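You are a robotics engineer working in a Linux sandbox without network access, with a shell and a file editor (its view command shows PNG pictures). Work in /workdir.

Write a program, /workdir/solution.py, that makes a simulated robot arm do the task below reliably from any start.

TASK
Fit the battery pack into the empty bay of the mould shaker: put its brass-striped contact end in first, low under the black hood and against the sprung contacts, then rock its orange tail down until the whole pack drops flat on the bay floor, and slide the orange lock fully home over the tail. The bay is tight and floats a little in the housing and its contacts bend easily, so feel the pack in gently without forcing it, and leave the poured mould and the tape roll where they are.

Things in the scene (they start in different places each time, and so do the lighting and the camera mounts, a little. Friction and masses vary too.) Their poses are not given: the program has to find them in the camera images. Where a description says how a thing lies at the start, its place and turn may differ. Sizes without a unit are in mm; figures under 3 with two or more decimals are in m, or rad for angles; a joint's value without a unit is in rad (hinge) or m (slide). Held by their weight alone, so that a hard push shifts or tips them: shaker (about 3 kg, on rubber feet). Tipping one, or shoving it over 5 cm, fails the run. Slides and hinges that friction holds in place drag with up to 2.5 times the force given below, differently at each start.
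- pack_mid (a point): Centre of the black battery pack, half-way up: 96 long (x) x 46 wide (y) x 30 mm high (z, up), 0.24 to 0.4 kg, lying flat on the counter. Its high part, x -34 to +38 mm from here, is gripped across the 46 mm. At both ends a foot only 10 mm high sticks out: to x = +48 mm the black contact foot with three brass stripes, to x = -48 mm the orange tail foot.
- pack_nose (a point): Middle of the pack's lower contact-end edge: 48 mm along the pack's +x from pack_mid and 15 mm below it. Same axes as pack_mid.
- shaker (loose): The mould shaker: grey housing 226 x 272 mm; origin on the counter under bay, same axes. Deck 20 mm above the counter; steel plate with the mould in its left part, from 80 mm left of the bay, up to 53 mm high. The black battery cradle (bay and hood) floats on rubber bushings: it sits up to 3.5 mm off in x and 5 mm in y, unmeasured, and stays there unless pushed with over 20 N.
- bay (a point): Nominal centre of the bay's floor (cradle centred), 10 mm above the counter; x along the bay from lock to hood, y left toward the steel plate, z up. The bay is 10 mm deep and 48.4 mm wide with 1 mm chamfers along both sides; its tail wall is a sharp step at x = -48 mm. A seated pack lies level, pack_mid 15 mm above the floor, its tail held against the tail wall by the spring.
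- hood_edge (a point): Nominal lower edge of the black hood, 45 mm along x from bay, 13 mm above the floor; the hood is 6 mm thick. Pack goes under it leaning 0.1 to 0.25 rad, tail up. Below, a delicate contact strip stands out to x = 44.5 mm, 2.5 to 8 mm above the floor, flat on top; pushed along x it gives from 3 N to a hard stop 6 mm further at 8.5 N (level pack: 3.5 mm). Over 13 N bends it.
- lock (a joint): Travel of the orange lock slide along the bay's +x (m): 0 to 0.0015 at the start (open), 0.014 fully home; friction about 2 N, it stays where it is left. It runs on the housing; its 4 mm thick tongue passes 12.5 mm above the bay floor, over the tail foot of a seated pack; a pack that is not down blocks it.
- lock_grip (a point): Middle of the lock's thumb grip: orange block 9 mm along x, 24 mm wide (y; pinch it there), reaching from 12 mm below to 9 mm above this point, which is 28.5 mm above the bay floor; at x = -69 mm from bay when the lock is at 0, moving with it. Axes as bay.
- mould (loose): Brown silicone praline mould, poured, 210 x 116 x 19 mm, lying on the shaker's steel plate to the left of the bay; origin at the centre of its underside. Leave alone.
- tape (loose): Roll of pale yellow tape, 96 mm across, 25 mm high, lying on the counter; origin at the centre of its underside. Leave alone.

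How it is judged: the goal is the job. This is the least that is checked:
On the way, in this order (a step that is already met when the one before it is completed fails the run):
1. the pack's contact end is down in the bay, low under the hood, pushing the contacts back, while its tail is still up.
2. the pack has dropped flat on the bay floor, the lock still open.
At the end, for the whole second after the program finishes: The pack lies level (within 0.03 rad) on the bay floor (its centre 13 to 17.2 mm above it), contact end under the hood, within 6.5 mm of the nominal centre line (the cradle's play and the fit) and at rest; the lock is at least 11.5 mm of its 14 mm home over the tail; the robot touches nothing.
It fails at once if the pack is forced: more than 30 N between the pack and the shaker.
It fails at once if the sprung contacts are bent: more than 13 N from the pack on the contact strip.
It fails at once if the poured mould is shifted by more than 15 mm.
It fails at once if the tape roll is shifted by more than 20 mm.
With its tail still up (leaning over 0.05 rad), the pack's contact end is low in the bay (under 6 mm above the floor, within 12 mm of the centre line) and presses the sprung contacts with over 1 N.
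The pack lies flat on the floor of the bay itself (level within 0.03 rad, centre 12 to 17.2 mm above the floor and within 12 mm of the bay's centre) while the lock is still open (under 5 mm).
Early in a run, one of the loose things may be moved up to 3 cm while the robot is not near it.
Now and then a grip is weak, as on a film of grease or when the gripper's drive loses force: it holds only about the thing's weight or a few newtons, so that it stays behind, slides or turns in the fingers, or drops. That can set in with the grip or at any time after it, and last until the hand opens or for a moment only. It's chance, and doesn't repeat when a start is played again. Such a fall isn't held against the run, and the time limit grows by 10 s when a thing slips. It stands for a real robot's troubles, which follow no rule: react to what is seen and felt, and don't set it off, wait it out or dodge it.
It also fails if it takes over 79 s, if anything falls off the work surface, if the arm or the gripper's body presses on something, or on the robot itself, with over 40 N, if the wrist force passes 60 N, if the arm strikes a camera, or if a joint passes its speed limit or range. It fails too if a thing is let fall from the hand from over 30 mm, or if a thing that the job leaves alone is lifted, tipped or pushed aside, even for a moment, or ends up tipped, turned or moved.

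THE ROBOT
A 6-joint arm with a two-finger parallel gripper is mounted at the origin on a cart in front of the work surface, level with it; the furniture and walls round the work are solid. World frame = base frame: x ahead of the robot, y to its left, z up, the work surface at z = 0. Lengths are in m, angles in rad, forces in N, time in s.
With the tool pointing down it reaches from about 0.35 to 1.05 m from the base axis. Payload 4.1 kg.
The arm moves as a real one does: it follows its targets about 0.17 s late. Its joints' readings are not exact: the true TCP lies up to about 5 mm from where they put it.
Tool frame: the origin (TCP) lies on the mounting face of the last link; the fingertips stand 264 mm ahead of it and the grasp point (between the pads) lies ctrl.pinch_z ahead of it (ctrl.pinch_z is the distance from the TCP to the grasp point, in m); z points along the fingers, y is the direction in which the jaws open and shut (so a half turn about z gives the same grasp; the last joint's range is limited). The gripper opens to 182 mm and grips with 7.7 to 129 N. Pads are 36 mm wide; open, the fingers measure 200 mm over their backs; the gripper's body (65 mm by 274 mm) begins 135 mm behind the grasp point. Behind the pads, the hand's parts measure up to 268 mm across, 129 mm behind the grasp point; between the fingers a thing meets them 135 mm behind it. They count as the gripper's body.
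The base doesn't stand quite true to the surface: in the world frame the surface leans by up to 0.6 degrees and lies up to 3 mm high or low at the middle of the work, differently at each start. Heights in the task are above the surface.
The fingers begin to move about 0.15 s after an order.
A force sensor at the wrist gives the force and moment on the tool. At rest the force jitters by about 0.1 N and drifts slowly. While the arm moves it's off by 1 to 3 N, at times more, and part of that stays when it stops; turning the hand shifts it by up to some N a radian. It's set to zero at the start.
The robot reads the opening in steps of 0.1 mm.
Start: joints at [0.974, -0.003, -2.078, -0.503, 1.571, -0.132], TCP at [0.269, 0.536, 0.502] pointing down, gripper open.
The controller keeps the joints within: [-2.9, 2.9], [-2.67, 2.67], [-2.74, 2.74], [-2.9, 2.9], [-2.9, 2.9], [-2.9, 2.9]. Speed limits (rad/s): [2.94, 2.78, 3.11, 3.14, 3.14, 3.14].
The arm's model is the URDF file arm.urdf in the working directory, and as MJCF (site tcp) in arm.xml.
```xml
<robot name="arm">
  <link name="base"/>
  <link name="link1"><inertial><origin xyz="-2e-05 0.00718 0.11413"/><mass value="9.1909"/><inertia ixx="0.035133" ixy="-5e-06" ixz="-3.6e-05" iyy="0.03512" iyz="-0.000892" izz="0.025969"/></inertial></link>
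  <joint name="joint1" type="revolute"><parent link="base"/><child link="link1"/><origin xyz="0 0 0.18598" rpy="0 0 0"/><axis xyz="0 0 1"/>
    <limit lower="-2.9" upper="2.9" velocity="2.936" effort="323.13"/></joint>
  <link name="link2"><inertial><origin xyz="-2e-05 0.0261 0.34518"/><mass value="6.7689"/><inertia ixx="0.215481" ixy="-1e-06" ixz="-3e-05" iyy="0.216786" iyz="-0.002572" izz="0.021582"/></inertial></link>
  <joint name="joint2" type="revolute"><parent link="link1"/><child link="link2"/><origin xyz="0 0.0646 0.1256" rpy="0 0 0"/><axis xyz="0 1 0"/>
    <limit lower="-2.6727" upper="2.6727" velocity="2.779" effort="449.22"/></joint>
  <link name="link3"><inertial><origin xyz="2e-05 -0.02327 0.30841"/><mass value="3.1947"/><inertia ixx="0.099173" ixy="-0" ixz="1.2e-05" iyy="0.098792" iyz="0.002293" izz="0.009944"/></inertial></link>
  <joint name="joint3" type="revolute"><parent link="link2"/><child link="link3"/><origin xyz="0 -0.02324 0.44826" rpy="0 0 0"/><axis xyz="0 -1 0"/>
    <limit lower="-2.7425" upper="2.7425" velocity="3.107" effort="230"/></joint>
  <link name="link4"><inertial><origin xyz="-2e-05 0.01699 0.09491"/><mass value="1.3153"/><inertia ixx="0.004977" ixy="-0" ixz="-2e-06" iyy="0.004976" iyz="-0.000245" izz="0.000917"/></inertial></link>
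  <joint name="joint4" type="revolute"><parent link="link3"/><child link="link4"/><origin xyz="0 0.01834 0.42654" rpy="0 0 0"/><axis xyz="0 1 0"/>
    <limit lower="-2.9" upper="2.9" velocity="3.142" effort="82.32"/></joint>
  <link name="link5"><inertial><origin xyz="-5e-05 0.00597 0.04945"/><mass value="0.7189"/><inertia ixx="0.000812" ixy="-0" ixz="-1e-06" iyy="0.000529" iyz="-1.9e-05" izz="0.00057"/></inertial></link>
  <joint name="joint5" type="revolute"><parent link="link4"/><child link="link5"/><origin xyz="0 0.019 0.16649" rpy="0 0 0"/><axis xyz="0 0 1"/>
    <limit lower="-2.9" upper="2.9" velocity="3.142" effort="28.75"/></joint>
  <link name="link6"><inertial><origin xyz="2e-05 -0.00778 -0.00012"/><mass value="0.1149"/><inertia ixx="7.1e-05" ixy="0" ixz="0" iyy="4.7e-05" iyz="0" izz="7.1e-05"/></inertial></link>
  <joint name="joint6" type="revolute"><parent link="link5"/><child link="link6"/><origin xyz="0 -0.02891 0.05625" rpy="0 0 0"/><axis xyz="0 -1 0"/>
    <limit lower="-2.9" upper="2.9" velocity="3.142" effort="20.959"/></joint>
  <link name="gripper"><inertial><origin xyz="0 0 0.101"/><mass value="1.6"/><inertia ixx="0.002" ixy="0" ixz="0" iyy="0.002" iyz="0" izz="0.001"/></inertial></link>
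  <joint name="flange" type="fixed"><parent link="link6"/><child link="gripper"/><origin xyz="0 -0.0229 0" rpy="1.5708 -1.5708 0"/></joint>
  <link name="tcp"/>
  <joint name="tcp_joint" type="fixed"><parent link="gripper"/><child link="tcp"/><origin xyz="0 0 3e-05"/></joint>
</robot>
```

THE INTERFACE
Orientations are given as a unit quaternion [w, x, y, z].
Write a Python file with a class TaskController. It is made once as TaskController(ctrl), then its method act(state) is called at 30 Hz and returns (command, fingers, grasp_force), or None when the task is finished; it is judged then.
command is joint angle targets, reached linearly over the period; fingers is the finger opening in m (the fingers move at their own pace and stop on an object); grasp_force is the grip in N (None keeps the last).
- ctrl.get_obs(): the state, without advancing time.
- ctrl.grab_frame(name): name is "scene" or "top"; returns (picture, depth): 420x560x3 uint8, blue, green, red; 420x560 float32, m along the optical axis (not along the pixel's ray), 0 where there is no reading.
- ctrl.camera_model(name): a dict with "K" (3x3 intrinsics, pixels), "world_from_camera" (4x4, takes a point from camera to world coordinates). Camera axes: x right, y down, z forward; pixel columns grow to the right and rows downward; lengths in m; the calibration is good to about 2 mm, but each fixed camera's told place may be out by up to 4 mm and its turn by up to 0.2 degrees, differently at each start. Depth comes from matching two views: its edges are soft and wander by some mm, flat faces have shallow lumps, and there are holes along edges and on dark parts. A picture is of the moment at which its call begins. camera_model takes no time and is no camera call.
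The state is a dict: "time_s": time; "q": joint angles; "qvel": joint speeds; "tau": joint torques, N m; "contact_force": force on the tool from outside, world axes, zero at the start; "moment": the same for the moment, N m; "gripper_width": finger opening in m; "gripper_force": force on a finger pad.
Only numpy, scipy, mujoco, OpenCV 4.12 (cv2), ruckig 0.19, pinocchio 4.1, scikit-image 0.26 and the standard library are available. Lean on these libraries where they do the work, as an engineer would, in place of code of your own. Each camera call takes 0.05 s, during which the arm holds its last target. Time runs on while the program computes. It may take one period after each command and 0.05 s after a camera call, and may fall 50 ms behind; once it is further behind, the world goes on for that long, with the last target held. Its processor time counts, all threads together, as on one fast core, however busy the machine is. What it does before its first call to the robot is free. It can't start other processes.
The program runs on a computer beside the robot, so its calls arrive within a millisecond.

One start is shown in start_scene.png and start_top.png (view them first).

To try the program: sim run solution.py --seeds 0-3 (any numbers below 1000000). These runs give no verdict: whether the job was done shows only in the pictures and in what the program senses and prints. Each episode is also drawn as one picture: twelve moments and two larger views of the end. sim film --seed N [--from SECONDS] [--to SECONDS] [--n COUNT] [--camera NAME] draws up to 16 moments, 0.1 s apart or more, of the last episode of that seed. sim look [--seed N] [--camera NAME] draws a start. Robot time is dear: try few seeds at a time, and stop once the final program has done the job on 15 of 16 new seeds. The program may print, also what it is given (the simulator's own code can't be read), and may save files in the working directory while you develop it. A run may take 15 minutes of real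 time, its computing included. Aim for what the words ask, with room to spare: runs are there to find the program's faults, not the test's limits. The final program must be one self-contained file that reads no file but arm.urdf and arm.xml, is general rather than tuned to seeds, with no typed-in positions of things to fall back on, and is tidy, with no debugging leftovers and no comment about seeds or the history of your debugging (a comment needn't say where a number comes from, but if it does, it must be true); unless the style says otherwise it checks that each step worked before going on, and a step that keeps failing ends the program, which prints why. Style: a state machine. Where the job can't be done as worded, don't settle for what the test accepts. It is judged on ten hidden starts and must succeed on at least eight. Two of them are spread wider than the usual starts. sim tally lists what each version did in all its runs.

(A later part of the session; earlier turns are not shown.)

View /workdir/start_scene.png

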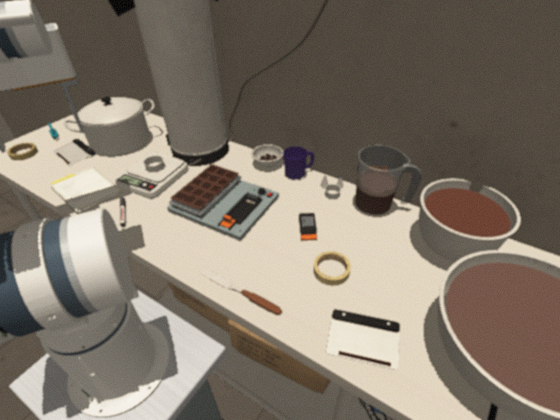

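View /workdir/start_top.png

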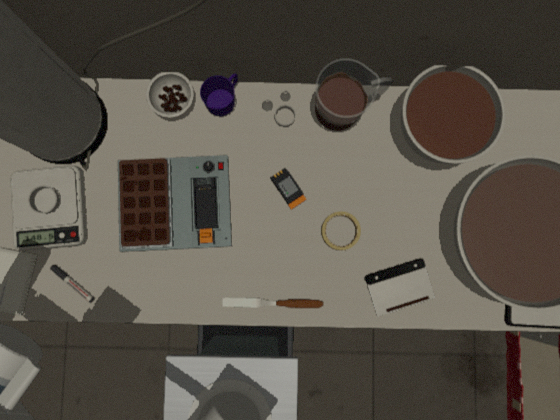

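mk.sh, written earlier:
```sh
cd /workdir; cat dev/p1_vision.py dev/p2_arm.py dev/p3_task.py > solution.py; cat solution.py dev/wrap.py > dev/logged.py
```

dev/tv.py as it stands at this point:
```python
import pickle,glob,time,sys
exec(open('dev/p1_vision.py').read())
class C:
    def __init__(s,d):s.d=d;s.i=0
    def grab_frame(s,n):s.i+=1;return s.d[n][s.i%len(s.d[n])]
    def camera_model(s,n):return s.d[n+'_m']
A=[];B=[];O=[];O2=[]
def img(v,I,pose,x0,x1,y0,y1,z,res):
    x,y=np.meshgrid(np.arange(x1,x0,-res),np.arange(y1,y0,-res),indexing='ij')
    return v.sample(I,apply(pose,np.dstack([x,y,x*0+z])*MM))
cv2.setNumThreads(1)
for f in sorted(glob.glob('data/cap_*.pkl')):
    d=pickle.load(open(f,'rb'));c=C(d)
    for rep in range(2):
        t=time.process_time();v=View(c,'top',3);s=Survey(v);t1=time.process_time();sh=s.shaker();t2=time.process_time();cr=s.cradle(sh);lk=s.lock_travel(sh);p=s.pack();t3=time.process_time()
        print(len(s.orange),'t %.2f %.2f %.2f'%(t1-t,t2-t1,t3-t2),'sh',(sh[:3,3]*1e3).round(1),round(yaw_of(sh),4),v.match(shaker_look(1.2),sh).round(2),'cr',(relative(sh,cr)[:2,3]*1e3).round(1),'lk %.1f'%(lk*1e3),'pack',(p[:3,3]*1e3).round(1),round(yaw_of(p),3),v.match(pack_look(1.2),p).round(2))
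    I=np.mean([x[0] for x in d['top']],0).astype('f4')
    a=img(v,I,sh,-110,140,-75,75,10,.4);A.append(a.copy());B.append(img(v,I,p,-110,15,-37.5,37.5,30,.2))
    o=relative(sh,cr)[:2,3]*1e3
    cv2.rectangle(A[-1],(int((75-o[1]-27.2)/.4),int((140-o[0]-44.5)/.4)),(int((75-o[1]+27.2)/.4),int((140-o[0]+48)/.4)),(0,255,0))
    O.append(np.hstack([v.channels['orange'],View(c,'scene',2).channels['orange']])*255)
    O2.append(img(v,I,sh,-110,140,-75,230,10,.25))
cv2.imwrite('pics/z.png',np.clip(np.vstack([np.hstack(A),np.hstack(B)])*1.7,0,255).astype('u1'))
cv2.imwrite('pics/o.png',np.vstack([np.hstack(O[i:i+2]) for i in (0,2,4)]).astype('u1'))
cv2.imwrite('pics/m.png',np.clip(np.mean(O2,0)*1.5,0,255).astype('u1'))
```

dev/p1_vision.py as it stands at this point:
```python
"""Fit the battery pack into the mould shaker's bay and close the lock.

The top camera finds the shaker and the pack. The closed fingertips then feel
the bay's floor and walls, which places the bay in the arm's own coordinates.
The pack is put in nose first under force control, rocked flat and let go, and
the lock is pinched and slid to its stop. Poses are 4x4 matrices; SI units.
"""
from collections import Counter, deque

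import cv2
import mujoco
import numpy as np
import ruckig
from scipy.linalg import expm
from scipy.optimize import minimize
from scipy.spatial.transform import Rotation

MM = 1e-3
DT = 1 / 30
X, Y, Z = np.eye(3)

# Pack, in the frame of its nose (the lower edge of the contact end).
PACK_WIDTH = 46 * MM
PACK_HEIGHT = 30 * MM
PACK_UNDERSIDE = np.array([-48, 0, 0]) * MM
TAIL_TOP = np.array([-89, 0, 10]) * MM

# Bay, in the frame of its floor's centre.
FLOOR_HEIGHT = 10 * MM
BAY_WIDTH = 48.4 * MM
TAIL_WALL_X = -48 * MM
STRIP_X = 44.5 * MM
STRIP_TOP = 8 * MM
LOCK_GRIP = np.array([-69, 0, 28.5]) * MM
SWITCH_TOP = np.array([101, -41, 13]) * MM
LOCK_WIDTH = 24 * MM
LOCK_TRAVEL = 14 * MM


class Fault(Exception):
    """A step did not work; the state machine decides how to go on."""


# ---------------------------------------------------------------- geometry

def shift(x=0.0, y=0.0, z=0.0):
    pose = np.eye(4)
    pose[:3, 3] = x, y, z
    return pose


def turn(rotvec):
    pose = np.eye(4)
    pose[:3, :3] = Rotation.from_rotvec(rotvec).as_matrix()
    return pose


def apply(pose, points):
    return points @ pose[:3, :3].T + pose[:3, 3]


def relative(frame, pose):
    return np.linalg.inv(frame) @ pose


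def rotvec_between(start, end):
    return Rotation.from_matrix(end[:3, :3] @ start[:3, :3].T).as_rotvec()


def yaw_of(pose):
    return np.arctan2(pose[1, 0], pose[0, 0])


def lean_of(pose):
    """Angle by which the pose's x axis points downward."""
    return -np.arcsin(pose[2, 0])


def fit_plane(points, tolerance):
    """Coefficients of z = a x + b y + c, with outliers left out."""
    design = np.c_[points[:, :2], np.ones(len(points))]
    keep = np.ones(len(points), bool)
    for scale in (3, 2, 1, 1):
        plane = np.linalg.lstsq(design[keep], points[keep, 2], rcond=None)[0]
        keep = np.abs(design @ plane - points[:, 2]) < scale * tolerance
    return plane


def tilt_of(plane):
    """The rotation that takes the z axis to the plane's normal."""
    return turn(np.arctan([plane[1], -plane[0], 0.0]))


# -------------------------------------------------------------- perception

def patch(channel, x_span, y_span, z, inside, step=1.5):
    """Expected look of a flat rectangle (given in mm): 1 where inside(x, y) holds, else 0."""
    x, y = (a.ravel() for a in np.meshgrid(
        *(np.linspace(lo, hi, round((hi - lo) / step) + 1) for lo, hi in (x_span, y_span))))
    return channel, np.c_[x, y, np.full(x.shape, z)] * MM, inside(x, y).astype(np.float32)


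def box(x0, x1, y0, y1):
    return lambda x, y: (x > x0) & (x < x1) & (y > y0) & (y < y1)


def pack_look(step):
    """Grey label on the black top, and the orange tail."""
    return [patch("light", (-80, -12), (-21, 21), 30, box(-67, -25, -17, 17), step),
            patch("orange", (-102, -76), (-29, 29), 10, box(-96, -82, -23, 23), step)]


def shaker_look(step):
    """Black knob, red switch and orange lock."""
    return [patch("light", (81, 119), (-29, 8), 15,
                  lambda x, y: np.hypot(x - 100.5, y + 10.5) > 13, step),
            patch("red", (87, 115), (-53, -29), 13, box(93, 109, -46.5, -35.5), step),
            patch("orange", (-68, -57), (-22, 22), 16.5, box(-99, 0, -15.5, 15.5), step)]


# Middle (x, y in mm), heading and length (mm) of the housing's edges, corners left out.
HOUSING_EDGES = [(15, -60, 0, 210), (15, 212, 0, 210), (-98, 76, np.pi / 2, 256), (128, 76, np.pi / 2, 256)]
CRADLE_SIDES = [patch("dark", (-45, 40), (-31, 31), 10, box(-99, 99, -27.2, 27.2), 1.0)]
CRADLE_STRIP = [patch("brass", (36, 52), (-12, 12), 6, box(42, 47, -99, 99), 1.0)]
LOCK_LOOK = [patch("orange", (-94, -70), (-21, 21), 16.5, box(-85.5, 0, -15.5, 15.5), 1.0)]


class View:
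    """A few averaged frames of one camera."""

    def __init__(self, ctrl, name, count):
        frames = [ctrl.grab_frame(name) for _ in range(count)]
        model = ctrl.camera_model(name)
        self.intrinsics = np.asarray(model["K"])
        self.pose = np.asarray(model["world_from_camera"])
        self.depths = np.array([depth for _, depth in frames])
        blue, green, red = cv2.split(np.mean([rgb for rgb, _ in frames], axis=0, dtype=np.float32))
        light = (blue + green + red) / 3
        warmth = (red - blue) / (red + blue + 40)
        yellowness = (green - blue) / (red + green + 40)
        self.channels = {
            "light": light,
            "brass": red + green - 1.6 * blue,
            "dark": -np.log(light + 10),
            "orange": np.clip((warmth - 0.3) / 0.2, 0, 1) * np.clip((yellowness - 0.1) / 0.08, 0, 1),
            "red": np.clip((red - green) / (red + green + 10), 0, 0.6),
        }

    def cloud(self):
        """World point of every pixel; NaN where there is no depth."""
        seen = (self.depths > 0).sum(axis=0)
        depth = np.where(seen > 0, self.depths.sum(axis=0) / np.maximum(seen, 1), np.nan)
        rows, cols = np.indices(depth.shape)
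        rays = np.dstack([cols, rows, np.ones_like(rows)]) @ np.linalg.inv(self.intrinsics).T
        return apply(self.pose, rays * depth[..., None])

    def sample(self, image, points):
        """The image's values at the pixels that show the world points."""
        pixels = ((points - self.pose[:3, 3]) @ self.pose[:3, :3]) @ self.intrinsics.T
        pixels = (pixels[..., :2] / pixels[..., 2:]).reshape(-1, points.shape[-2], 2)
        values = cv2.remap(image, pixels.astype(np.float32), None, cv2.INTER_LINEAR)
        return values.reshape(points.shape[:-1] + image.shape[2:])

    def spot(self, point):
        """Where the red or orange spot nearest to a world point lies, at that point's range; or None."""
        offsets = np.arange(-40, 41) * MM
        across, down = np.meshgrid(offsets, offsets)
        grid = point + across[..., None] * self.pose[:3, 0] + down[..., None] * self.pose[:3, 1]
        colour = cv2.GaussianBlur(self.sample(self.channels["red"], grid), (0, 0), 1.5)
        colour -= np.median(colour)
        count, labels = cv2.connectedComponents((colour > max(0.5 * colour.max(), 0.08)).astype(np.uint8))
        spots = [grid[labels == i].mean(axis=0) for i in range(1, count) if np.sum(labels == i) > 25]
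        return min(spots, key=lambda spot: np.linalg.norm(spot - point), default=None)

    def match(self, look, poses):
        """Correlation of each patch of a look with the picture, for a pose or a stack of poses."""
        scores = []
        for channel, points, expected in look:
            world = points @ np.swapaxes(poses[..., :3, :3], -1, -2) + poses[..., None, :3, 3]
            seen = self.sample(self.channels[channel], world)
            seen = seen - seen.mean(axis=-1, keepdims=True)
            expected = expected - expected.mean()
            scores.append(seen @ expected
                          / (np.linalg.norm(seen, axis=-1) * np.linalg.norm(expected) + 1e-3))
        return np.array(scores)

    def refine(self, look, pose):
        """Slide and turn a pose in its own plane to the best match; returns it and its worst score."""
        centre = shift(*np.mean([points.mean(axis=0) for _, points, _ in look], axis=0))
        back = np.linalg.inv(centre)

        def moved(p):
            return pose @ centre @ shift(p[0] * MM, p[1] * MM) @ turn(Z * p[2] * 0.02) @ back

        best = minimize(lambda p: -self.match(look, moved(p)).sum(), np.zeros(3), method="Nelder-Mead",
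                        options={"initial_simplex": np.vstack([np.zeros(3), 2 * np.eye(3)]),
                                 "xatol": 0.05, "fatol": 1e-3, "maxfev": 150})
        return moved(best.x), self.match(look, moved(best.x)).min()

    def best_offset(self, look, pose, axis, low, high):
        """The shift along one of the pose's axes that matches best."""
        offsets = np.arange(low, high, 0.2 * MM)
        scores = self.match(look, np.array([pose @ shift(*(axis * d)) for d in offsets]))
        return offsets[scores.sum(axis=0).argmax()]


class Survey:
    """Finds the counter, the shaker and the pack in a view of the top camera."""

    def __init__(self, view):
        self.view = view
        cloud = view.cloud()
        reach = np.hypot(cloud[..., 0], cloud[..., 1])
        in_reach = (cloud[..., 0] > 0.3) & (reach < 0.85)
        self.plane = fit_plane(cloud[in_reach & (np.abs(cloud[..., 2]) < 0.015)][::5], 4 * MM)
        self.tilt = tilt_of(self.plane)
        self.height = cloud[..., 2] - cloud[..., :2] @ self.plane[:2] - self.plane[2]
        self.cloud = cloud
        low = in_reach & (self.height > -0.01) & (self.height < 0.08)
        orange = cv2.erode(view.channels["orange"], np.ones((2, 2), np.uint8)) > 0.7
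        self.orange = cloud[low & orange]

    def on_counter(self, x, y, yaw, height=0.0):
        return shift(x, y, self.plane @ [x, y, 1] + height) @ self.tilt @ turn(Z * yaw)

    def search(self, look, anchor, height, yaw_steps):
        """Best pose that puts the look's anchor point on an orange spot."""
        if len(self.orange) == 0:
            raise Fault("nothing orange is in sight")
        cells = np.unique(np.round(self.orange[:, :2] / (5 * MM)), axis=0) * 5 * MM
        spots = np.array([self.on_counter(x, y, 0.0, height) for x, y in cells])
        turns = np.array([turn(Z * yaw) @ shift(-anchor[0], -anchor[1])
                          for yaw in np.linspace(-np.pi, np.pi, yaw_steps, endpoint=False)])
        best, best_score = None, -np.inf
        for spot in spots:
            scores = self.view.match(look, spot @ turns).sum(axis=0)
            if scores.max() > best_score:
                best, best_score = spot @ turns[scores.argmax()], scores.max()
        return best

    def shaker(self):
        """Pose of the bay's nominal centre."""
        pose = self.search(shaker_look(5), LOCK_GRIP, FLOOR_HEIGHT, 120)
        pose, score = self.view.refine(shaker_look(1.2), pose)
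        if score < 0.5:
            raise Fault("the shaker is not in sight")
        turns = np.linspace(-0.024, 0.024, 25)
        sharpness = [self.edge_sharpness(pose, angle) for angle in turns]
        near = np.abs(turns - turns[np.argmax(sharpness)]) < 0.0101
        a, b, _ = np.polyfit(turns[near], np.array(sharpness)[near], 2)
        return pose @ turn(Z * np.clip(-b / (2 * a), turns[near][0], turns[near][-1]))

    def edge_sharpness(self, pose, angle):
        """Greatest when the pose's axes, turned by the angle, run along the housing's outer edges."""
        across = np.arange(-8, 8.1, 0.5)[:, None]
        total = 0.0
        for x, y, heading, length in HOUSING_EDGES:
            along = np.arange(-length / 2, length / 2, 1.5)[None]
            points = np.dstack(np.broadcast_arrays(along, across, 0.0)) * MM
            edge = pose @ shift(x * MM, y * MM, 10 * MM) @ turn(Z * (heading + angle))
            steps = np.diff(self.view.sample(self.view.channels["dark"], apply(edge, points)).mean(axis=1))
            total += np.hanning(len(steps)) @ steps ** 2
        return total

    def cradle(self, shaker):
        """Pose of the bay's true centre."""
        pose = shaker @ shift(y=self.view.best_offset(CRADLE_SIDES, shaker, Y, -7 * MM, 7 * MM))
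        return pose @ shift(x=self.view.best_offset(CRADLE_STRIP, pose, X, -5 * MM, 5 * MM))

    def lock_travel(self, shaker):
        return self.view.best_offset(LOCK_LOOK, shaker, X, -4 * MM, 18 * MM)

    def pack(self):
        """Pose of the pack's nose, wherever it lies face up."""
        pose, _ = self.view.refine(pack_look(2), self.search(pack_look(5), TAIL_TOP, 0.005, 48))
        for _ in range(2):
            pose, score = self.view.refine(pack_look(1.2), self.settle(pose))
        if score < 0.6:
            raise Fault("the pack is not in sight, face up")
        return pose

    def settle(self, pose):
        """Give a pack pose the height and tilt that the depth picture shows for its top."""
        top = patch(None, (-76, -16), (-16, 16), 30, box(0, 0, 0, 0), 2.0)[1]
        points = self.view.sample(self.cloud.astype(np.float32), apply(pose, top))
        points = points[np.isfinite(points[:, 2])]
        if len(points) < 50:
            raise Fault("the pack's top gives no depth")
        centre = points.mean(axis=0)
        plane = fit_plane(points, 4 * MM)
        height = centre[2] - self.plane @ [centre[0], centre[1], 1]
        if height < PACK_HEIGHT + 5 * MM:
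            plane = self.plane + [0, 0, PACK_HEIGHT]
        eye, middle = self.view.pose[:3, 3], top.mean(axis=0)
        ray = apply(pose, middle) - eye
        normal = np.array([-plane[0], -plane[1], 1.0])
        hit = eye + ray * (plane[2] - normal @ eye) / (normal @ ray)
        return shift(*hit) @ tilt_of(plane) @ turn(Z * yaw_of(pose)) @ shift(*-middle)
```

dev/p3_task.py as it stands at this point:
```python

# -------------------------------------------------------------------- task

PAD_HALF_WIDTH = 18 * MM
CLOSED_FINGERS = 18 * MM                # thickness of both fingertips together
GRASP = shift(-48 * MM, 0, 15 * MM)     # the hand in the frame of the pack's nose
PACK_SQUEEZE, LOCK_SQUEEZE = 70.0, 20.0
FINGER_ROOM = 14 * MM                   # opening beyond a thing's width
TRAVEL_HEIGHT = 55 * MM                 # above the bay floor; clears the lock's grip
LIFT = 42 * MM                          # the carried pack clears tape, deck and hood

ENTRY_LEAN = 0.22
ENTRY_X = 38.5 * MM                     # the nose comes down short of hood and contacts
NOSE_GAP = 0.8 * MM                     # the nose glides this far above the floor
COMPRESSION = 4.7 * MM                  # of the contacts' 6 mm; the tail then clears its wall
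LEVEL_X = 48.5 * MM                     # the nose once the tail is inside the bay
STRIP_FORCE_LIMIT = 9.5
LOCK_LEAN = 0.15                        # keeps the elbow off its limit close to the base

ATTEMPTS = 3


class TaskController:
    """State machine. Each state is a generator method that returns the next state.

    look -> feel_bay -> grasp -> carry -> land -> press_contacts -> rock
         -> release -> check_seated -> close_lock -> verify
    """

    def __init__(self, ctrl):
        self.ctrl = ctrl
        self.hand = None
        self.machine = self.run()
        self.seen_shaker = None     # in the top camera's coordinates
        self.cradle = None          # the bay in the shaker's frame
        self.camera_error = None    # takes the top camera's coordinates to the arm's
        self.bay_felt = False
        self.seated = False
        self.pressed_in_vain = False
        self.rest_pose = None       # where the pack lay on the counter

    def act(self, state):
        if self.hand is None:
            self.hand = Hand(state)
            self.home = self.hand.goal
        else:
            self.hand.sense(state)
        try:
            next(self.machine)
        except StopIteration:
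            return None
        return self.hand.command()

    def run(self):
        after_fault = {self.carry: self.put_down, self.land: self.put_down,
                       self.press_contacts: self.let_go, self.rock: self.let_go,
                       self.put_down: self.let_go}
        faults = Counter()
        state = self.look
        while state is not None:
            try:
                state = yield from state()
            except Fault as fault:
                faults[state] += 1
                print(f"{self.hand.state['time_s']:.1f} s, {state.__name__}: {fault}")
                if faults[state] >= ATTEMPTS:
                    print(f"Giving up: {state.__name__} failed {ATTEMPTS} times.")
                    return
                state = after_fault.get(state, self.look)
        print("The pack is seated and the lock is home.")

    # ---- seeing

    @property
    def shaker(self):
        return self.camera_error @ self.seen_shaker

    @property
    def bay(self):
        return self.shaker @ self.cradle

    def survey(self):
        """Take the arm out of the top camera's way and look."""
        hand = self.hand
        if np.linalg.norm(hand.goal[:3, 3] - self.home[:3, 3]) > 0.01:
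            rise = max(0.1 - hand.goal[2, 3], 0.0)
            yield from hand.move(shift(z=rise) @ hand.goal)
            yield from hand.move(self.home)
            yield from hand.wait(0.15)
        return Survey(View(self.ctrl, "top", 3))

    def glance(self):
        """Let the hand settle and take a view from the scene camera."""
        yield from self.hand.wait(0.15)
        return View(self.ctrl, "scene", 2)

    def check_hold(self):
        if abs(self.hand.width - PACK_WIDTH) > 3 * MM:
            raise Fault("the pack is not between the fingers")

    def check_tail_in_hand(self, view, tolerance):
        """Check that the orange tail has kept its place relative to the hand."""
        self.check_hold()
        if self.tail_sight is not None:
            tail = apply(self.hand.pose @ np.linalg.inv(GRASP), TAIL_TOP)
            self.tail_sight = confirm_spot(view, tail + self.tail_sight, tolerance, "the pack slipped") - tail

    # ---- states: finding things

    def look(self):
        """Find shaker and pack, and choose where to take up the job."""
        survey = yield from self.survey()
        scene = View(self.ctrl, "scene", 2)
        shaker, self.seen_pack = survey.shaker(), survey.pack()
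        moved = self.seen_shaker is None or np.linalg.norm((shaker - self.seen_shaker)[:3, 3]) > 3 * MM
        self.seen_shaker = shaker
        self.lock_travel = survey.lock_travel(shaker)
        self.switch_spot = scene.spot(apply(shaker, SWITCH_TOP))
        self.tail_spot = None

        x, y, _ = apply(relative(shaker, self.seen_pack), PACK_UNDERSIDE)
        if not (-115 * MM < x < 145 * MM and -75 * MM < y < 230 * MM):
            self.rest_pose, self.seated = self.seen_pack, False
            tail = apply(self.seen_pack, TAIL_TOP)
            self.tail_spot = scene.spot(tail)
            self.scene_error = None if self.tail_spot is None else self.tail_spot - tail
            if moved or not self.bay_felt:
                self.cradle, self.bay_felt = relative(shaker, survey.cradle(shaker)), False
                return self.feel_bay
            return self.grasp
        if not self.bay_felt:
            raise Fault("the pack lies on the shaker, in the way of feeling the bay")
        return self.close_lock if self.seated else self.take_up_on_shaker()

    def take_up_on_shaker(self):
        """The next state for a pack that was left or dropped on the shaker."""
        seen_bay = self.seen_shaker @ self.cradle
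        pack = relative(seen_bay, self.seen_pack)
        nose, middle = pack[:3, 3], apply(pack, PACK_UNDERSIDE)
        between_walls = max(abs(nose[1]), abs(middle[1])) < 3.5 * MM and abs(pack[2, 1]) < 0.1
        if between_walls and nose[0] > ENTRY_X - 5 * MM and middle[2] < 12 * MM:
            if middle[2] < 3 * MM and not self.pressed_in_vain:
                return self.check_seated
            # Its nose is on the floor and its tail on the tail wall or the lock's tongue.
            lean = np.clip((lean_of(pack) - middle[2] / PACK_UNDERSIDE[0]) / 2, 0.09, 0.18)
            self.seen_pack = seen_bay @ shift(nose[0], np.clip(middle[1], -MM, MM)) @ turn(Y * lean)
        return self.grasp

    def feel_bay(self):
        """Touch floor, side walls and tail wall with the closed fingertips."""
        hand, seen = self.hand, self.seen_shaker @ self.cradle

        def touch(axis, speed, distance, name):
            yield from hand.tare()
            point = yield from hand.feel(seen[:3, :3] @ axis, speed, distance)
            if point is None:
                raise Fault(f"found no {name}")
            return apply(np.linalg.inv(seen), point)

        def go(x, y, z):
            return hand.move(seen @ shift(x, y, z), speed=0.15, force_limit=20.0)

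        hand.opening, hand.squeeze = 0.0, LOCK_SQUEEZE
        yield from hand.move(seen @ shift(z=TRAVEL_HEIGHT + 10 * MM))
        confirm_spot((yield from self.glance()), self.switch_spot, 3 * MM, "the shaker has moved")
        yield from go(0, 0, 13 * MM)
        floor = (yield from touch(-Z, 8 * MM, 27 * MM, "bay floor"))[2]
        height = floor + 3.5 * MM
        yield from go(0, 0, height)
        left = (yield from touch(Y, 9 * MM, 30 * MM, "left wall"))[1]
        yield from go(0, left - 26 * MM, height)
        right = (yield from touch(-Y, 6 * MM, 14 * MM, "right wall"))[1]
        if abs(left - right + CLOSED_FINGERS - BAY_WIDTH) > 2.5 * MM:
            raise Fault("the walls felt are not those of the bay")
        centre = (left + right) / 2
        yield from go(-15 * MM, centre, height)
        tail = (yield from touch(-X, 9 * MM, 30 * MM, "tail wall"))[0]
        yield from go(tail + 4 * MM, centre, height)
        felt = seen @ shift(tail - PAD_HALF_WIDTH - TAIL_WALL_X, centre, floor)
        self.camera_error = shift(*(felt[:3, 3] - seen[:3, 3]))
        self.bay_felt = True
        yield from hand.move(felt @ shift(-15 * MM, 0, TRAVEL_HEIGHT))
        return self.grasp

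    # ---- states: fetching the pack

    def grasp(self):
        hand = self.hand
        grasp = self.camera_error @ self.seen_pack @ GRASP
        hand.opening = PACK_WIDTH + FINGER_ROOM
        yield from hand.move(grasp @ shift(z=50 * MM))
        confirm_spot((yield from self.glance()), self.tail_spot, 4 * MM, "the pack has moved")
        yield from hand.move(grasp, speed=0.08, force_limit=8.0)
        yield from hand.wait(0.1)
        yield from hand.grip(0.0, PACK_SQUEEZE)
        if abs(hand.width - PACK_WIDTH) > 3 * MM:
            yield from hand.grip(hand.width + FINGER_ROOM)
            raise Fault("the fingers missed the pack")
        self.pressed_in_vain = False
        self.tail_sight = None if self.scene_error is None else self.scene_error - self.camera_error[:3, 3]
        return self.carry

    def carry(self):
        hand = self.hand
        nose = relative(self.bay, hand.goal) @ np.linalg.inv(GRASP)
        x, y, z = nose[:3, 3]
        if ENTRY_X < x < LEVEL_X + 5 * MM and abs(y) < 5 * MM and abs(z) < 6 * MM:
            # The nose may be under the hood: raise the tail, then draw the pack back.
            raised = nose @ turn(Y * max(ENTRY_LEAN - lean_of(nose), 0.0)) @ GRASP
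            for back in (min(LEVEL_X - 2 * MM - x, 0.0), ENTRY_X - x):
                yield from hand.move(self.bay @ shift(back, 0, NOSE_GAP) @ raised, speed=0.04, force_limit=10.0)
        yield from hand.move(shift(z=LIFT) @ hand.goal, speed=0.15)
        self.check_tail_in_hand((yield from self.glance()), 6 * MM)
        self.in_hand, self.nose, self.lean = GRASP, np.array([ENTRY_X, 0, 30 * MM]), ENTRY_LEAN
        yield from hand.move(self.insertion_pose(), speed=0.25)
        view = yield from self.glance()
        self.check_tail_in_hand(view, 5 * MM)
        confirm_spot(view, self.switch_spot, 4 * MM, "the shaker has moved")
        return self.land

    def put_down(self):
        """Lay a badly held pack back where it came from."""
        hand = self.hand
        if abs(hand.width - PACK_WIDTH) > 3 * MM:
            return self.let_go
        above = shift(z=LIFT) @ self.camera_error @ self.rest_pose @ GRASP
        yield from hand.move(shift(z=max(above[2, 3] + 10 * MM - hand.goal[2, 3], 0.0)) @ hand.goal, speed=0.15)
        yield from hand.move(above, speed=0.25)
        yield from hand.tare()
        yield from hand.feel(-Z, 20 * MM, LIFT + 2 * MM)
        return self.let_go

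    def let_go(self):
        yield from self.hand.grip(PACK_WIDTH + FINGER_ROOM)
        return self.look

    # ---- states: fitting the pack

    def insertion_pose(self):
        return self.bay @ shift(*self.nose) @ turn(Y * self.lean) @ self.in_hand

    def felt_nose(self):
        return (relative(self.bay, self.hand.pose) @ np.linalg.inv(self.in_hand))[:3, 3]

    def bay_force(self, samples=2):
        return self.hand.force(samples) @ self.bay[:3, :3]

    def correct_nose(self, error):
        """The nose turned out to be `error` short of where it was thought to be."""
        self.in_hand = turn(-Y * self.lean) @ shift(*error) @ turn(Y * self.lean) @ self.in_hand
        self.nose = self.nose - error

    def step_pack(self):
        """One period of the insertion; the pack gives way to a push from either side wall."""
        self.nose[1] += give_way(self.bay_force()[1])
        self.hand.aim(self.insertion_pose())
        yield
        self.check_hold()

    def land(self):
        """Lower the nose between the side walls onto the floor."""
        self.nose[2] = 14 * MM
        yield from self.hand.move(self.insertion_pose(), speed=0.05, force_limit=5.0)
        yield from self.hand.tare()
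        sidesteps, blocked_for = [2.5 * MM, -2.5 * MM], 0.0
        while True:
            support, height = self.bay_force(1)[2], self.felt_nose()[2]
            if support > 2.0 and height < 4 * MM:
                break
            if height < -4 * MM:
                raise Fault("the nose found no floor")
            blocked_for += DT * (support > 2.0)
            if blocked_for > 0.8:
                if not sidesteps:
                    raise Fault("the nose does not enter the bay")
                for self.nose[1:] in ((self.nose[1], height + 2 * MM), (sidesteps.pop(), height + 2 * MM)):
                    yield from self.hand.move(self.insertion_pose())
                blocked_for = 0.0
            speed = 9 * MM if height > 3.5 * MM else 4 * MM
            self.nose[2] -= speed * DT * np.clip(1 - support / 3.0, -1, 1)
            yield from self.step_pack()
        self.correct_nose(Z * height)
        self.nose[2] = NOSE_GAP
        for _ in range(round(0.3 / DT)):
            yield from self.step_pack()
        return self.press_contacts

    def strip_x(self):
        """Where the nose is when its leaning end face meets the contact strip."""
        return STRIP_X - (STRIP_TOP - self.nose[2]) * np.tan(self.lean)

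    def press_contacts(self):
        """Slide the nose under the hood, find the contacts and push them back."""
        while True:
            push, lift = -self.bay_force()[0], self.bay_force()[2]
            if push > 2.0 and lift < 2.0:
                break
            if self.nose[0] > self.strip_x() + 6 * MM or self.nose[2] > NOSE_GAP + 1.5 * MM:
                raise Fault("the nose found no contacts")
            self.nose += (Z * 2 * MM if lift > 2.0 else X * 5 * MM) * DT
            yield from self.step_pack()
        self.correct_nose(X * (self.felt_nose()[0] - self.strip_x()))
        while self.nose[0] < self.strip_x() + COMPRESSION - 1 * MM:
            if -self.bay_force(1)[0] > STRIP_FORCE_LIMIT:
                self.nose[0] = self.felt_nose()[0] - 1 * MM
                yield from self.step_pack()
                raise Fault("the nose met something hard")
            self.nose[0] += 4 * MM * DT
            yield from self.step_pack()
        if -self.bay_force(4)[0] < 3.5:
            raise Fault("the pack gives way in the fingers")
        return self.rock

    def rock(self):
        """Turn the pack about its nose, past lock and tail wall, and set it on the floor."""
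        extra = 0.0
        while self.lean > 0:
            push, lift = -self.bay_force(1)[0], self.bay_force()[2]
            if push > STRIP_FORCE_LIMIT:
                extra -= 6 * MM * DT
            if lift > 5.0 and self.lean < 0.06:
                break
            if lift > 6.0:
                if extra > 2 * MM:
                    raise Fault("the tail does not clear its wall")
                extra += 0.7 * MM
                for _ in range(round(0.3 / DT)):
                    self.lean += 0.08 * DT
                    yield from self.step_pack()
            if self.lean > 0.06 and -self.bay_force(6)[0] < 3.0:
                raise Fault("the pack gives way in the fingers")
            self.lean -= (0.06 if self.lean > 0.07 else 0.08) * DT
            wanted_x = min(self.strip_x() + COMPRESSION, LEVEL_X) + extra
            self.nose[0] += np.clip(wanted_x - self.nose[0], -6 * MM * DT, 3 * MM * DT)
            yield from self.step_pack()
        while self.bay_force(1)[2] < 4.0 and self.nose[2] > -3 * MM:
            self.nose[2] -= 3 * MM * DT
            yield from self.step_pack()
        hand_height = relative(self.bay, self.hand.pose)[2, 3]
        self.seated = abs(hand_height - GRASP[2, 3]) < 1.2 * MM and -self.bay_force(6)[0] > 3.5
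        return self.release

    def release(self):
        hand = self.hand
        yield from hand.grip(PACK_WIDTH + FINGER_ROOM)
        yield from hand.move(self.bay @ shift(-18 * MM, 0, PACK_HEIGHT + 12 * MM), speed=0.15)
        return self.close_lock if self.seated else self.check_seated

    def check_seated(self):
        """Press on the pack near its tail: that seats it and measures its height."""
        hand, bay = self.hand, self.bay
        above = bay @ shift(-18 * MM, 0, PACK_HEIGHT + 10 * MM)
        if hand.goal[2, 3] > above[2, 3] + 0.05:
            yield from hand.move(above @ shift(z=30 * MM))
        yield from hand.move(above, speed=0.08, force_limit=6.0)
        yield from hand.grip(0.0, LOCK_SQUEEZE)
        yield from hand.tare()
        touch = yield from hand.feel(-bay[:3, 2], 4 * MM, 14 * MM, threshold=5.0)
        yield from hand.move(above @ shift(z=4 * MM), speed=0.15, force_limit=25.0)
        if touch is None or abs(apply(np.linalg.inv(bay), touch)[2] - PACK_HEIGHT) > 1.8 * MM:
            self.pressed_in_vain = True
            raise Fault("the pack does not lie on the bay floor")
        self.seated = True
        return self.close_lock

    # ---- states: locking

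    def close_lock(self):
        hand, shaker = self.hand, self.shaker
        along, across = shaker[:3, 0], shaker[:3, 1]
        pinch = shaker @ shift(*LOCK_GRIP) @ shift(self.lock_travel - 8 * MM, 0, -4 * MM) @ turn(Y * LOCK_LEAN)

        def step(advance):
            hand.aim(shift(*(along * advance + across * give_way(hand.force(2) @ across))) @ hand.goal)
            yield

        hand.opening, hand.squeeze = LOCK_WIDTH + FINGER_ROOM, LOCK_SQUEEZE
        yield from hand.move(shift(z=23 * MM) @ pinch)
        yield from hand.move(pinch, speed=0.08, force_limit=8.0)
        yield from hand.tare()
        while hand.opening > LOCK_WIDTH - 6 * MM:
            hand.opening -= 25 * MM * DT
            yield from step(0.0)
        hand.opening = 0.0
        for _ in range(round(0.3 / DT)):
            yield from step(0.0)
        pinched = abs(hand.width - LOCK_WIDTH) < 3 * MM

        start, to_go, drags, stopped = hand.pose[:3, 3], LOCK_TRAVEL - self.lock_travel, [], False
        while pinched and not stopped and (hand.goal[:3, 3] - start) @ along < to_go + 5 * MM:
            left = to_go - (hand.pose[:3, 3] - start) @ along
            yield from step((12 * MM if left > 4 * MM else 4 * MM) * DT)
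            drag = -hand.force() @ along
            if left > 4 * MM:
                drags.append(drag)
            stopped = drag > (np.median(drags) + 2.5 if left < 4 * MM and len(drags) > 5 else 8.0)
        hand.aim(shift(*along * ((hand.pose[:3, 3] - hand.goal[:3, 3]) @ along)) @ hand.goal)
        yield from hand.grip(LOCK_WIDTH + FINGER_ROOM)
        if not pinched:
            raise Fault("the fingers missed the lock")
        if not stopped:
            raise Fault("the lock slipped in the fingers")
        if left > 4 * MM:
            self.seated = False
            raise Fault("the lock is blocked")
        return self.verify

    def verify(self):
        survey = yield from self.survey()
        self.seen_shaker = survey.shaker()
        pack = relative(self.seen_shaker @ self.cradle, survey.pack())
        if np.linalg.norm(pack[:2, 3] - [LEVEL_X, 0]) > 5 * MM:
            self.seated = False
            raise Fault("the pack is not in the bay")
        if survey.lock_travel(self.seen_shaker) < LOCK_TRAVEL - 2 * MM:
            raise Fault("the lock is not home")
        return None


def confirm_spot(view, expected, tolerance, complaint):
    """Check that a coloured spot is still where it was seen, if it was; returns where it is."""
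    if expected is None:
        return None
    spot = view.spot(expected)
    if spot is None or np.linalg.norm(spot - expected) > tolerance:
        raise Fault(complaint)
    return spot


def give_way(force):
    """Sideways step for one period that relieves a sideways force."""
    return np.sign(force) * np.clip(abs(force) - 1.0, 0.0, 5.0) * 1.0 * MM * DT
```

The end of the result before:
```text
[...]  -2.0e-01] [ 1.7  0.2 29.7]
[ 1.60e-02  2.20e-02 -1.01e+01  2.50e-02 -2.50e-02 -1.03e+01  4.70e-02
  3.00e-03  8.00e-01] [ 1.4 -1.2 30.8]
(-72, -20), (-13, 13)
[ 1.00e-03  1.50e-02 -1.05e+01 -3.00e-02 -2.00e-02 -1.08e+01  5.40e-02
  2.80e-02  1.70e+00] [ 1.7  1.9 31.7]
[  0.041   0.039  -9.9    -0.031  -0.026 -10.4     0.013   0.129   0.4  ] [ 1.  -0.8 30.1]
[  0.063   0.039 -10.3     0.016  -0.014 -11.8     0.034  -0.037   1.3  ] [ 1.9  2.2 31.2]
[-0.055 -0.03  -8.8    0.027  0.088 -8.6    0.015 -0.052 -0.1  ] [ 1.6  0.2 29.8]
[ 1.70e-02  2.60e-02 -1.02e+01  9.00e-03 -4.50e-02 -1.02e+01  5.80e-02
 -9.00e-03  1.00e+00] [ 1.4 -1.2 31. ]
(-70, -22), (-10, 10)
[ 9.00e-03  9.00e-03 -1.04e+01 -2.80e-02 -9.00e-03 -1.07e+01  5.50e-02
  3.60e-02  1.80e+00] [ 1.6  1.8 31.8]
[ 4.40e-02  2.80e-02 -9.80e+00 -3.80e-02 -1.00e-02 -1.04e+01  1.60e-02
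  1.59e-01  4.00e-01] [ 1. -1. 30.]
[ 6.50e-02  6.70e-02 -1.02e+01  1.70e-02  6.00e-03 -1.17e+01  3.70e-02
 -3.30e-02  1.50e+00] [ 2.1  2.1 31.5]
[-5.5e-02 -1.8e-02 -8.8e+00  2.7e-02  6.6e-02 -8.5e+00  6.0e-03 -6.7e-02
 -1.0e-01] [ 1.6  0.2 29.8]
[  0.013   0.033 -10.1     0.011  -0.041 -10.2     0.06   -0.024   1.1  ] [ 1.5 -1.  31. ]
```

```bash
cd /workdir; cat > dev/ed.py <<'E'
def sub(f,pairs):
    s=open(f).read()
    for a,b in pairs:
        assert s.count(a)==1,(f,a,s.count(a))
        s=s.replace(a,b)
    open(f,'w').write(s)
def between(f,a,b,new):
    s=open(f).read();i=s.index(a);j=s.index(b,i);open(f,'w').write(s[:i]+new+s[j:])
E
python - <<'E'
exec(open('dev/ed.py').read())
sub('dev/p1_vision.py',[('box(-67, -25, -17, 17)','box(-66, -24, -17, 17)'),
('PACK_UNDERSIDE = np.array([-48, 0, 0]) * MM','PACK_TOP = np.array([-48, 0, 30]) * MM'),
('(red + green + 10), 0, 0.6)','(red + green + 40), 0, 0.55)'),
('def rotvec_between','''def distance(a, b):
    return np.linalg.norm(a[:3, 3] - b[:3, 3])


def rotvec_between'''),
('LOCK_TRAVEL = 14 * MM\n','LOCK_TRAVEL = 14 * MM\nHOUSING_MIDDLE, HOUSING_SIZE = np.array([15, 76]) * MM, np.array([226, 272]) * MM\n'),
])
T='dev/p3_task.py'
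between(T,'    def check_tail_in_hand','    def feel_bay','''    def tail_sight(self, view):
        """Where the scene camera sees the orange tail, relative to where the hand holds it; or None."""
        tail = apply(self.hand.pose @ np.linalg.inv(self.in_hand), TAIL_TOP)
        spot = view.spot(tail + self.scene_error - self.camera_error[:3, 3])
        return None if spot is None else spot - tail

    def check_no_slip(self, before, after, tolerance):
        self.check_hold()
        if before is not None and (after is None or np.linalg.norm(after - before) > tolerance):
            raise Fault("the pack slipped in the fingers")

    # ---- states: finding things

    def look(self):
        """Find shaker and pack, and choose where to take up the job."""
        survey = yield from self.survey()
        scene = View(self.ctrl, "scene", 2)
        shaker, pack = survey.shaker(), survey.pack()
        shaker_moved = self.seen_shaker is None or distance(shaker, self.seen_shaker) > 2.5 * MM
        news = shaker_moved or distance(pack, self.seen_pack) > 2.5 * MM
        self.seen_shaker, self.seen_pack = shaker, pack
        self.lock_travel = survey.lock_travel(shaker)
        on_shaker = self.over_housing(apply(pack, PACK_TOP), 15 * MM)

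        # The scene camera keeps watch on these spots, unless it has just raised a false alarm.
        switch = apply(shaker, SWITCH_TOP)
        self.switch_spot = scene.spot(switch) if news else None
        self.tail_spot = scene.spot(apply(pack, TAIL_TOP)) if news and not on_shaker else None
        if self.switch_spot is not None:
            self.scene_error = self.switch_spot - switch

        if on_shaker and not self.bay_felt:
            raise Fault("the pack lies on the shaker, in the way of feeling the bay")
        if on_shaker:
            return self.close_lock if self.seated else self.take_up_on_shaker()
        self.rest_pose, self.seated = pack, False
        if shaker_moved or not self.bay_felt:
            self.cradle, self.bay_felt = relative(shaker, survey.cradle(shaker)), False
            return self.feel_bay
        return self.grasp

    def over_housing(self, seen_point, margin):
        offset = apply(np.linalg.inv(self.seen_shaker), seen_point)[:2] - HOUSING_MIDDLE
        return np.all(np.abs(offset) < HOUSING_SIZE / 2 + margin)

    def take_up_on_shaker(self):
        """The next state for a pack left or dropped on the shaker; steadies its rough tilt from depth."""
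        seen_bay = self.seen_shaker @ self.cradle
        pack = relative(seen_bay, self.seen_pack)
        top = apply(pack, PACK_TOP)
        rise = top[2] - PACK_HEIGHT
        yaw, lean, roll = Rotation.from_matrix(pack[:3, :3]).as_euler("ZYX")
        if abs(top[1]) < 4 * MM and abs(yaw) < 0.08 and abs(roll) < 0.16 \\
                and -12 * MM < top[0] < 10 * MM and rise < 11 * MM:
            if rise < 3 * MM and not self.pressed_in_vain:
                return self.check_seated
            # Its nose is on the floor and its tail on the tail wall or the lock's tongue.
            yaw, roll, top[1] = 0.0, 0.0, np.clip(top[1], -0.5 * MM, 0.5 * MM)
            lean = np.clip(rise / -PACK_TOP[0], 0.0, 0.18)
            top[2] = PACK_HEIGHT - lean * PACK_TOP[0]
        else:
            lean, roll = lean * (abs(lean) > 0.06), roll * (abs(roll) > 0.12)
        self.seen_pack = seen_bay @ shift(*top) @ turn(Z * yaw) @ turn(Y * lean) @ turn(X * roll) @ shift(*-PACK_TOP)
        return self.grasp

''')
between(T,'    def grasp(self)','    def put_down','''    def grasp(self):
        hand = self.hand
        # Beside the housing, a finger has to stay above the deck.
        deck = self.seen_shaker[2, 3] + 12.5 * MM
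        corners = apply(self.seen_pack @ GRASP, FINGERTIP_CORNERS)
        extra = max([deck - corner[2] for corner in corners if self.over_housing(corner, 3 * MM)] + [0.0])
        self.in_hand = GRASP @ shift(z=min(extra, 8 * MM))
        grasp = self.camera_error @ self.seen_pack @ self.in_hand

        hand.opening = PACK_WIDTH + FINGER_ROOM
        yield from hand.move(grasp @ shift(z=50 * MM))
        confirm_spot((yield from self.glance()), self.tail_spot, 4 * MM, "the pack has moved")
        yield from hand.move(grasp, speed=0.08, force_limit=8.0)
        yield from hand.wait(0.1)
        yield from hand.grip(0.0, PACK_SQUEEZE)
        if abs(hand.width - PACK_WIDTH) > 3 * MM:
            yield from hand.grip(hand.width + FINGER_ROOM)
            raise Fault("the fingers missed the pack")
        self.pressed_in_vain = False
        return self.carry

    def carry(self):
        """Lift the pack and bring it, leaning, over the bay."""
        hand = self.hand
        lying = None if self.tail_spot is None else self.tail_sight(View(self.ctrl, "scene", 2))
        nose = relative(self.bay, hand.goal) @ np.linalg.inv(self.in_hand)
        x, y, z = nose[:3, 3]
        if ENTRY_X < x < LEVEL_X + 5 * MM and abs(y) < 5 * MM and abs(z) < 6 * MM:
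            # The nose may be under the hood: raise the tail, then draw the pack back.
            raised = nose @ turn(Y * max(ENTRY_LEAN - lean_of(nose), 0.0)) @ self.in_hand
            for back in (min(LEVEL_X - 2 * MM - x, 0.0), ENTRY_X - x):
                yield from hand.move(self.bay @ shift(back, 0, NOSE_GAP) @ raised, speed=0.04, force_limit=10.0)
        yield from hand.move(shift(z=LIFT) @ hand.goal, speed=0.15)
        lifted = self.tail_sight((yield from self.glance()))
        self.check_no_slip(lying, lifted, 5 * MM)

        self.nose, self.lean = np.array([ENTRY_X, 0, 30 * MM]), ENTRY_LEAN
        yield from hand.move(self.insertion_pose(), speed=0.25)
        view = yield from self.glance()
        self.check_no_slip(lifted, self.tail_sight(view), 8 * MM)
        confirm_spot(view, self.switch_spot, 4 * MM, "the shaker has moved")
        return self.land

''')
sub(T,[('''        self.seen_shaker = None     # in the top camera's coordinates
''','''        self.seen_shaker = self.seen_pack = None    # in the top camera's coordinates
'''),
('''        self.bay_felt = False
        self.seated''','''        self.scene_error = np.zeros(3)              # from the top camera's coordinates to the scene camera's
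        self.bay_felt = False
        self.seated'''),
('''self.cradle = None          #''','''self.cradle = None                          #'''),
('''self.camera_error = None    #''','''self.camera_error = None                    #'''),
('''self.rest_pose = None       #''','''self.rest_pose = None                       #'''),
('np.linalg.norm(hand.goal[:3, 3] - self.home[:3, 3]) > 0.01','distance(hand.goal, self.home) > 0.01'),
('TRAVEL_HEIGHT = 55','FINGERTIP_CORNERS = np.array([(x, y, 0) for x in (-18, 18) for y in (-39, 39)]) * MM\nTRAVEL_HEIGHT = 55'),
('''        self.nose[2] = 14 * MM
        yield from self.hand.move(self.insertion_pose(), speed=0.05,''','''        self.grasp_height = self.in_hand[2, 3]
        self.nose[2] = 14 * MM
        yield from self.hand.move(self.insertion_pose(), speed=0.03,'''),
('hand_height - GRASP[2, 3]','hand_height - self.grasp_height'),
('self.rest_pose @ GRASP','self.rest_pose @ self.in_hand'),
('''        if np.linalg.norm(pack[:2, 3] - [LEVEL_X, 0]) > 5 * MM:''','''        if np.linalg.norm(apply(pack, PACK_TOP) - Z * PACK_HEIGHT) > 6 * MM:'''),
('is not in the bay")','is not down in the bay")'),
])
E
sh dev/mk.sh
cat > dev/inj.py <<'E'

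_I={'on':None,'done':False}
def inject(s,tag,st,r):
    k=int(abs(s.ctrl.camera_model('top')['world_from_camera'][0,3])*1e6)
    mode=MODES.get(k,MODES.get(0));t=st['time_s']
    if not _I['done'] and s.camera_error is not None and tag in('carry','rock','press_contacts','land','close_lock'):
        p=relative(s.bay,s.hand.pose)[:3,3]*1e3
        if {'edge':tag=='carry' and p[1]>-95 and p[2]>35,'hover':tag=='land','rock':tag=='rock' and s.lean<.15,'deck':tag=='carry' and p[1]>-55,
            'beside':tag=='carry' and p[1]>-125 and p[2]>35,'press':tag=='press_contacts' and s.nose[0]>45,'lock':tag=='close_lock' and s.hand.opening==0,'late':tag=='rock' and s.lean<.085}[mode]:
            _I['done']=True;_I['on']=t;print('   INJECT',mode,'%.1f'%t,p.round())
    if _I['on'] is not None:
        if s.hand.opening>.03 and t>_I['on']+.1 or t>_I['on']+(4 if mode in('rock','press','lock','late') else .35):_I['on']=None
        else:return r[0],(.028 if mode=='lock' else .0475 if mode in('rock','press','late') else .052),r[2]
    return r
E
(cat dev/logged.py dev/inj.py; echo "MODES={400673:'edge',413968:'hover',384761:'rock',388963:'deck'}") > dev/injected.py; sim run dev/injected.py --seeds 0-3 | grep -v -e spot -e 'feel [0-9]\.'
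```

```text
seed 0: ran (58.32 s, 0.68 s of it while the program computed)
  peaks (forces smoothed over 0.04 s; joint_speed as a share of its limit): {'wrist_N': 16.6, 'joint_speed': 0.48}
  printed:
       shaker [491.1  13.8  14.4] -0.1739 lock 0.6
       feel 12.8 [-1.   0.2  0. ] [-34.27  -2.56   1.66]
    15.4 s, grasp: the pack has moved
       pack in bay [ 183.5 -175.7   -9.9] [-0.     0.     0.023]
       shaker [491.1  13.8  14.5] -0.1738 lock 0.6
       INJECT edge 24.3 [ 70. -94.  51.]
    25.1 s, carry: the pack is not between the fingers
       pack in bay [ 79.2 -49.9  12.8] [ 0.006 -0.06  -0.068]
       shaker [491.1  13.9  14.4] -0.17 lock 0.6
       correct [0.   0.   2.69] y 0.00
       correct [1.7 0.  0. ] y 0.00
       feel 48.4 [-0.  0. -1.] [-18.17  -0.32  29.94]
       pack in bay [46.6  1.  -2. ] [-0.011  0.052 -0.005]
       shaker [491.2  14.   14.4] -0.1736 lock 13.8
    The pack is seated and the lock is home.
       feel_bay 0.0 [ 8  6 16] | grasp 14.1 [2 3 2] | look 15.4 [6 7 3] | grasp 18.4 [7 5 3] | carry 22.5 [2 2 5] | let_go 25.1 [1 0 1] | look 25.7 [6 6 4] | grasp 28.4 [7 6 3] | carry 32.2 [2 3 4] | land 34.3 [1 1 4] | press_contacts 37.3 [6 1 2] | rock 39.5 [8 2 4] | release 43.4 [7 1 6] | check_seated 44.6 [10  1 16] | close_lock 49.0 [10  9 10] | verify 54.1 [6 5 3] | end 56.7 [3 2 1] id 400673
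       camerr [-4.7 -2.1 -2. ] cradle [-0.8 -1.8]
seed 1: ran (54.88 s, 0.88 s of it while the program computed)
  peaks (forces smoothed over 0.04 s; joint_speed as a share of its limit): {'wrist_N': 13.67, 'joint_speed': 0.55}
  printed:
       shaker [518.1 -46.9   7.1] 0.1843 lock -0.2
       feel 11.7 [-1.  -0.2  0. ] [-31.84  -7.7    5.56]
    14.4 s, grasp: the pack has moved
       pack in bay [ -53.  -324.5   -9.9] [-0.    -0.    -0.413]
       shaker [518.  -46.8   7.2] 0.1846 lock 0.0
       INJECT hover 25.0 [-5.  0. 55.]
    25.3 s, land: the hand ran into something
       pack in bay [40.2 -1.5 -1.1] [-0.01   0.207 -0.004]
       shaker [518.  -46.8   7.1] 0.1847 lock -0.2
       correct [0.   0.   0.53] y 0.00
       correct [-0.82 -0.   -0.  ] y 0.00
       pack in bay [46.5 -1.4  0.1] [-0.017  0.026 -0.015]
       shaker [518.4 -47.4   7.1] 0.1855 lock 13.0
    The pack is seated and the lock is home.
       feel_bay 0.0 [ 9  6 16] | grasp 13.0 [2 4 2] | look 14.4 [4 3 3] | grasp 17.7 [3 4 3] | carry 22.1 [3 3 5] | land 25.0 [1 1 5] | let_go 25.3 [1 1 4] | look 25.6 [3 3 3] | grasp 28.4 [4 3 3] | carry 32.3 [2 1 5] | land 35.3 [1 1 4] | press_contacts 38.8 [5 1 1] | rock 40.5 [8 1 3] | release 44.2 [9 1 6] | close_lock 45.4 [11 15 11] | verify 50.4 [4 4 2] | end 53.2 [2 0 0] id 413968
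       camerr [-0.4 -7.9  1.8] cradle [-0.8 -1.8]
seed 2: ran (65.15 s, 0.62 s of it while the program computed)
  peaks (forces smoothed over 0.04 s; joint_speed as a share of its limit): {'wrist_N': 16.26, 'joint_speed': 0.47}
  printed:
       shaker [524.6  -1.2  13.7] -0.1425 lock 0.6
       feel 13.1 [-1.   0.1 -0. ] [-34.73  -3.07  -0.87]
    15.5 s, grasp: the pack has moved
       pack in bay [ 115.8 -128.1   -9.9] [-0.    -0.    -0.157]
       shaker [524.8  -1.1  13.8] -0.1424 lock 0.4
       correct [-0.   -0.   -0.54] y 0.00
       correct [0.37 0.   0.  ] y 0.00
       INJECT rock 31.3 [ 3. -0. 22.]
    31.6 s, rock: the pack gives way in the fingers
       pack in bay [39.9  0.8 -1.2] [-0.013  0.176  0.01 ]
       shaker [524.7  -1.   13.7] -0.1424 lock -0.2
       correct [0.   0.   0.34] y 0.00
       correct [-0.88 -0.   -0.  ] y 0.00
       feel 55.1 [ 0.  0. -1.] [-1.764e+01 -2.000e-02  2.999e+01]
       pack in bay [45.2 -0.8 -3.2] [-0.034  0.093 -0.013]
       shaker [524.7  -0.9  13.8] -0.1425 lock 13.4
    The pack is seated and the lock is home.
       feel_bay 0.0 [ 8  9 17] | grasp 14.4 [2 3 2] | look 15.5 [3 3 3] | grasp 18.5 [3 3 2] | carry 22.4 [2 3 4] | land 24.7 [1 1 3] | press_contacts 28.3 [6 1 1] | rock 30.2 [7 1 3] | let_go 31.6 [1 1 4] | look 32.0 [3 4 5] | grasp 34.7 [3 4 5] | carry 38.5 [1 1 5] | land 41.6 [1 0 3] | press_contacts 45.2 [6 1 1] | rock 46.9 [8 2 5] | release 50.1 [ 9  1 12] | check_seated 51.2 [ 7  1 10] | close_lock 55.8 [12  4 12] | verify 60.9 [3 6 4] | end 63.5 [2 0 0] id 384761
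       camerr [-5.2 -2.9 -4.4] cradle [ 0.2 -3.8]
seed 3: ran (54.81 s, 0.68 s of it while the program computed)
  peaks (forces smoothed over 0.04 s; joint_speed as a share of its limit): {'wrist_N': 17.33, 'joint_speed': 0.45}
  printed:
       shaker [558.6 -65.5   7.8] 0.0469 lock 0.2
       feel 12.8 [-1. -0. -0.] [-32.23   0.07   3.26]
    15.2 s, grasp: the pack has moved
       pack in bay [  94.8 -143.2  -10. ] [-0.     0.    -0.214]
       shaker [558.6 -65.5   7.8] 0.0469 lock 0.2
       INJECT deck 24.1 [ 15. -51.  52.]
    24.6 s, carry: the pack is not between the fingers
       pack in bay [39.2  2.1 -2.2] [0.053 0.175 0.023]
       shaker [558.6 -65.5   7.8] 0.0471 lock -0.4
       correct [0.   0.   0.14] y 0.00
       correct [-0.21 -0.   -0.  ] y 0.00
       pack in bay [47.3  0.9 -1.3] [0.029 0.031 0.006]
       shaker [558.8 -65.8   7.7] 0.0493 lock 13.4
    The pack is seated and the lock is home.
       feel_bay 0.0 [ 9  8 18] | grasp 14.1 [1 3 1] | look 15.2 [2 5 4] | grasp 18.3 [4 4 3] | carry 22.3 [2 3 4] | let_go 24.6 [1 0 0] | look 25.2 [3 4 2] | grasp 28.1 [5 4 3] | carry 31.9 [1 2 5] | land 35.3 [1 1 3] | press_contacts 38.9 [6 2 2] | rock 40.6 [7 2 2] | release 44.1 [7 1 6] | close_lock 45.2 [ 9 19  9] | verify 50.3 [3 6 2] | end 53.1 [0 1 0] id 388963
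       camerr [-2.2  0.1 -0.3] cradle [ 1.8 -1.8]
seed 0 drawn, picture: /workdir/pics/film_17_0.png
seed 1 drawn, picture: /workdir/pics/film_17_1.png
seed 2 drawn, picture: /workdir/pics/film_17_2.png
seed 3 drawn, picture: /workdir/pics/film_17_3.png
4 run
```

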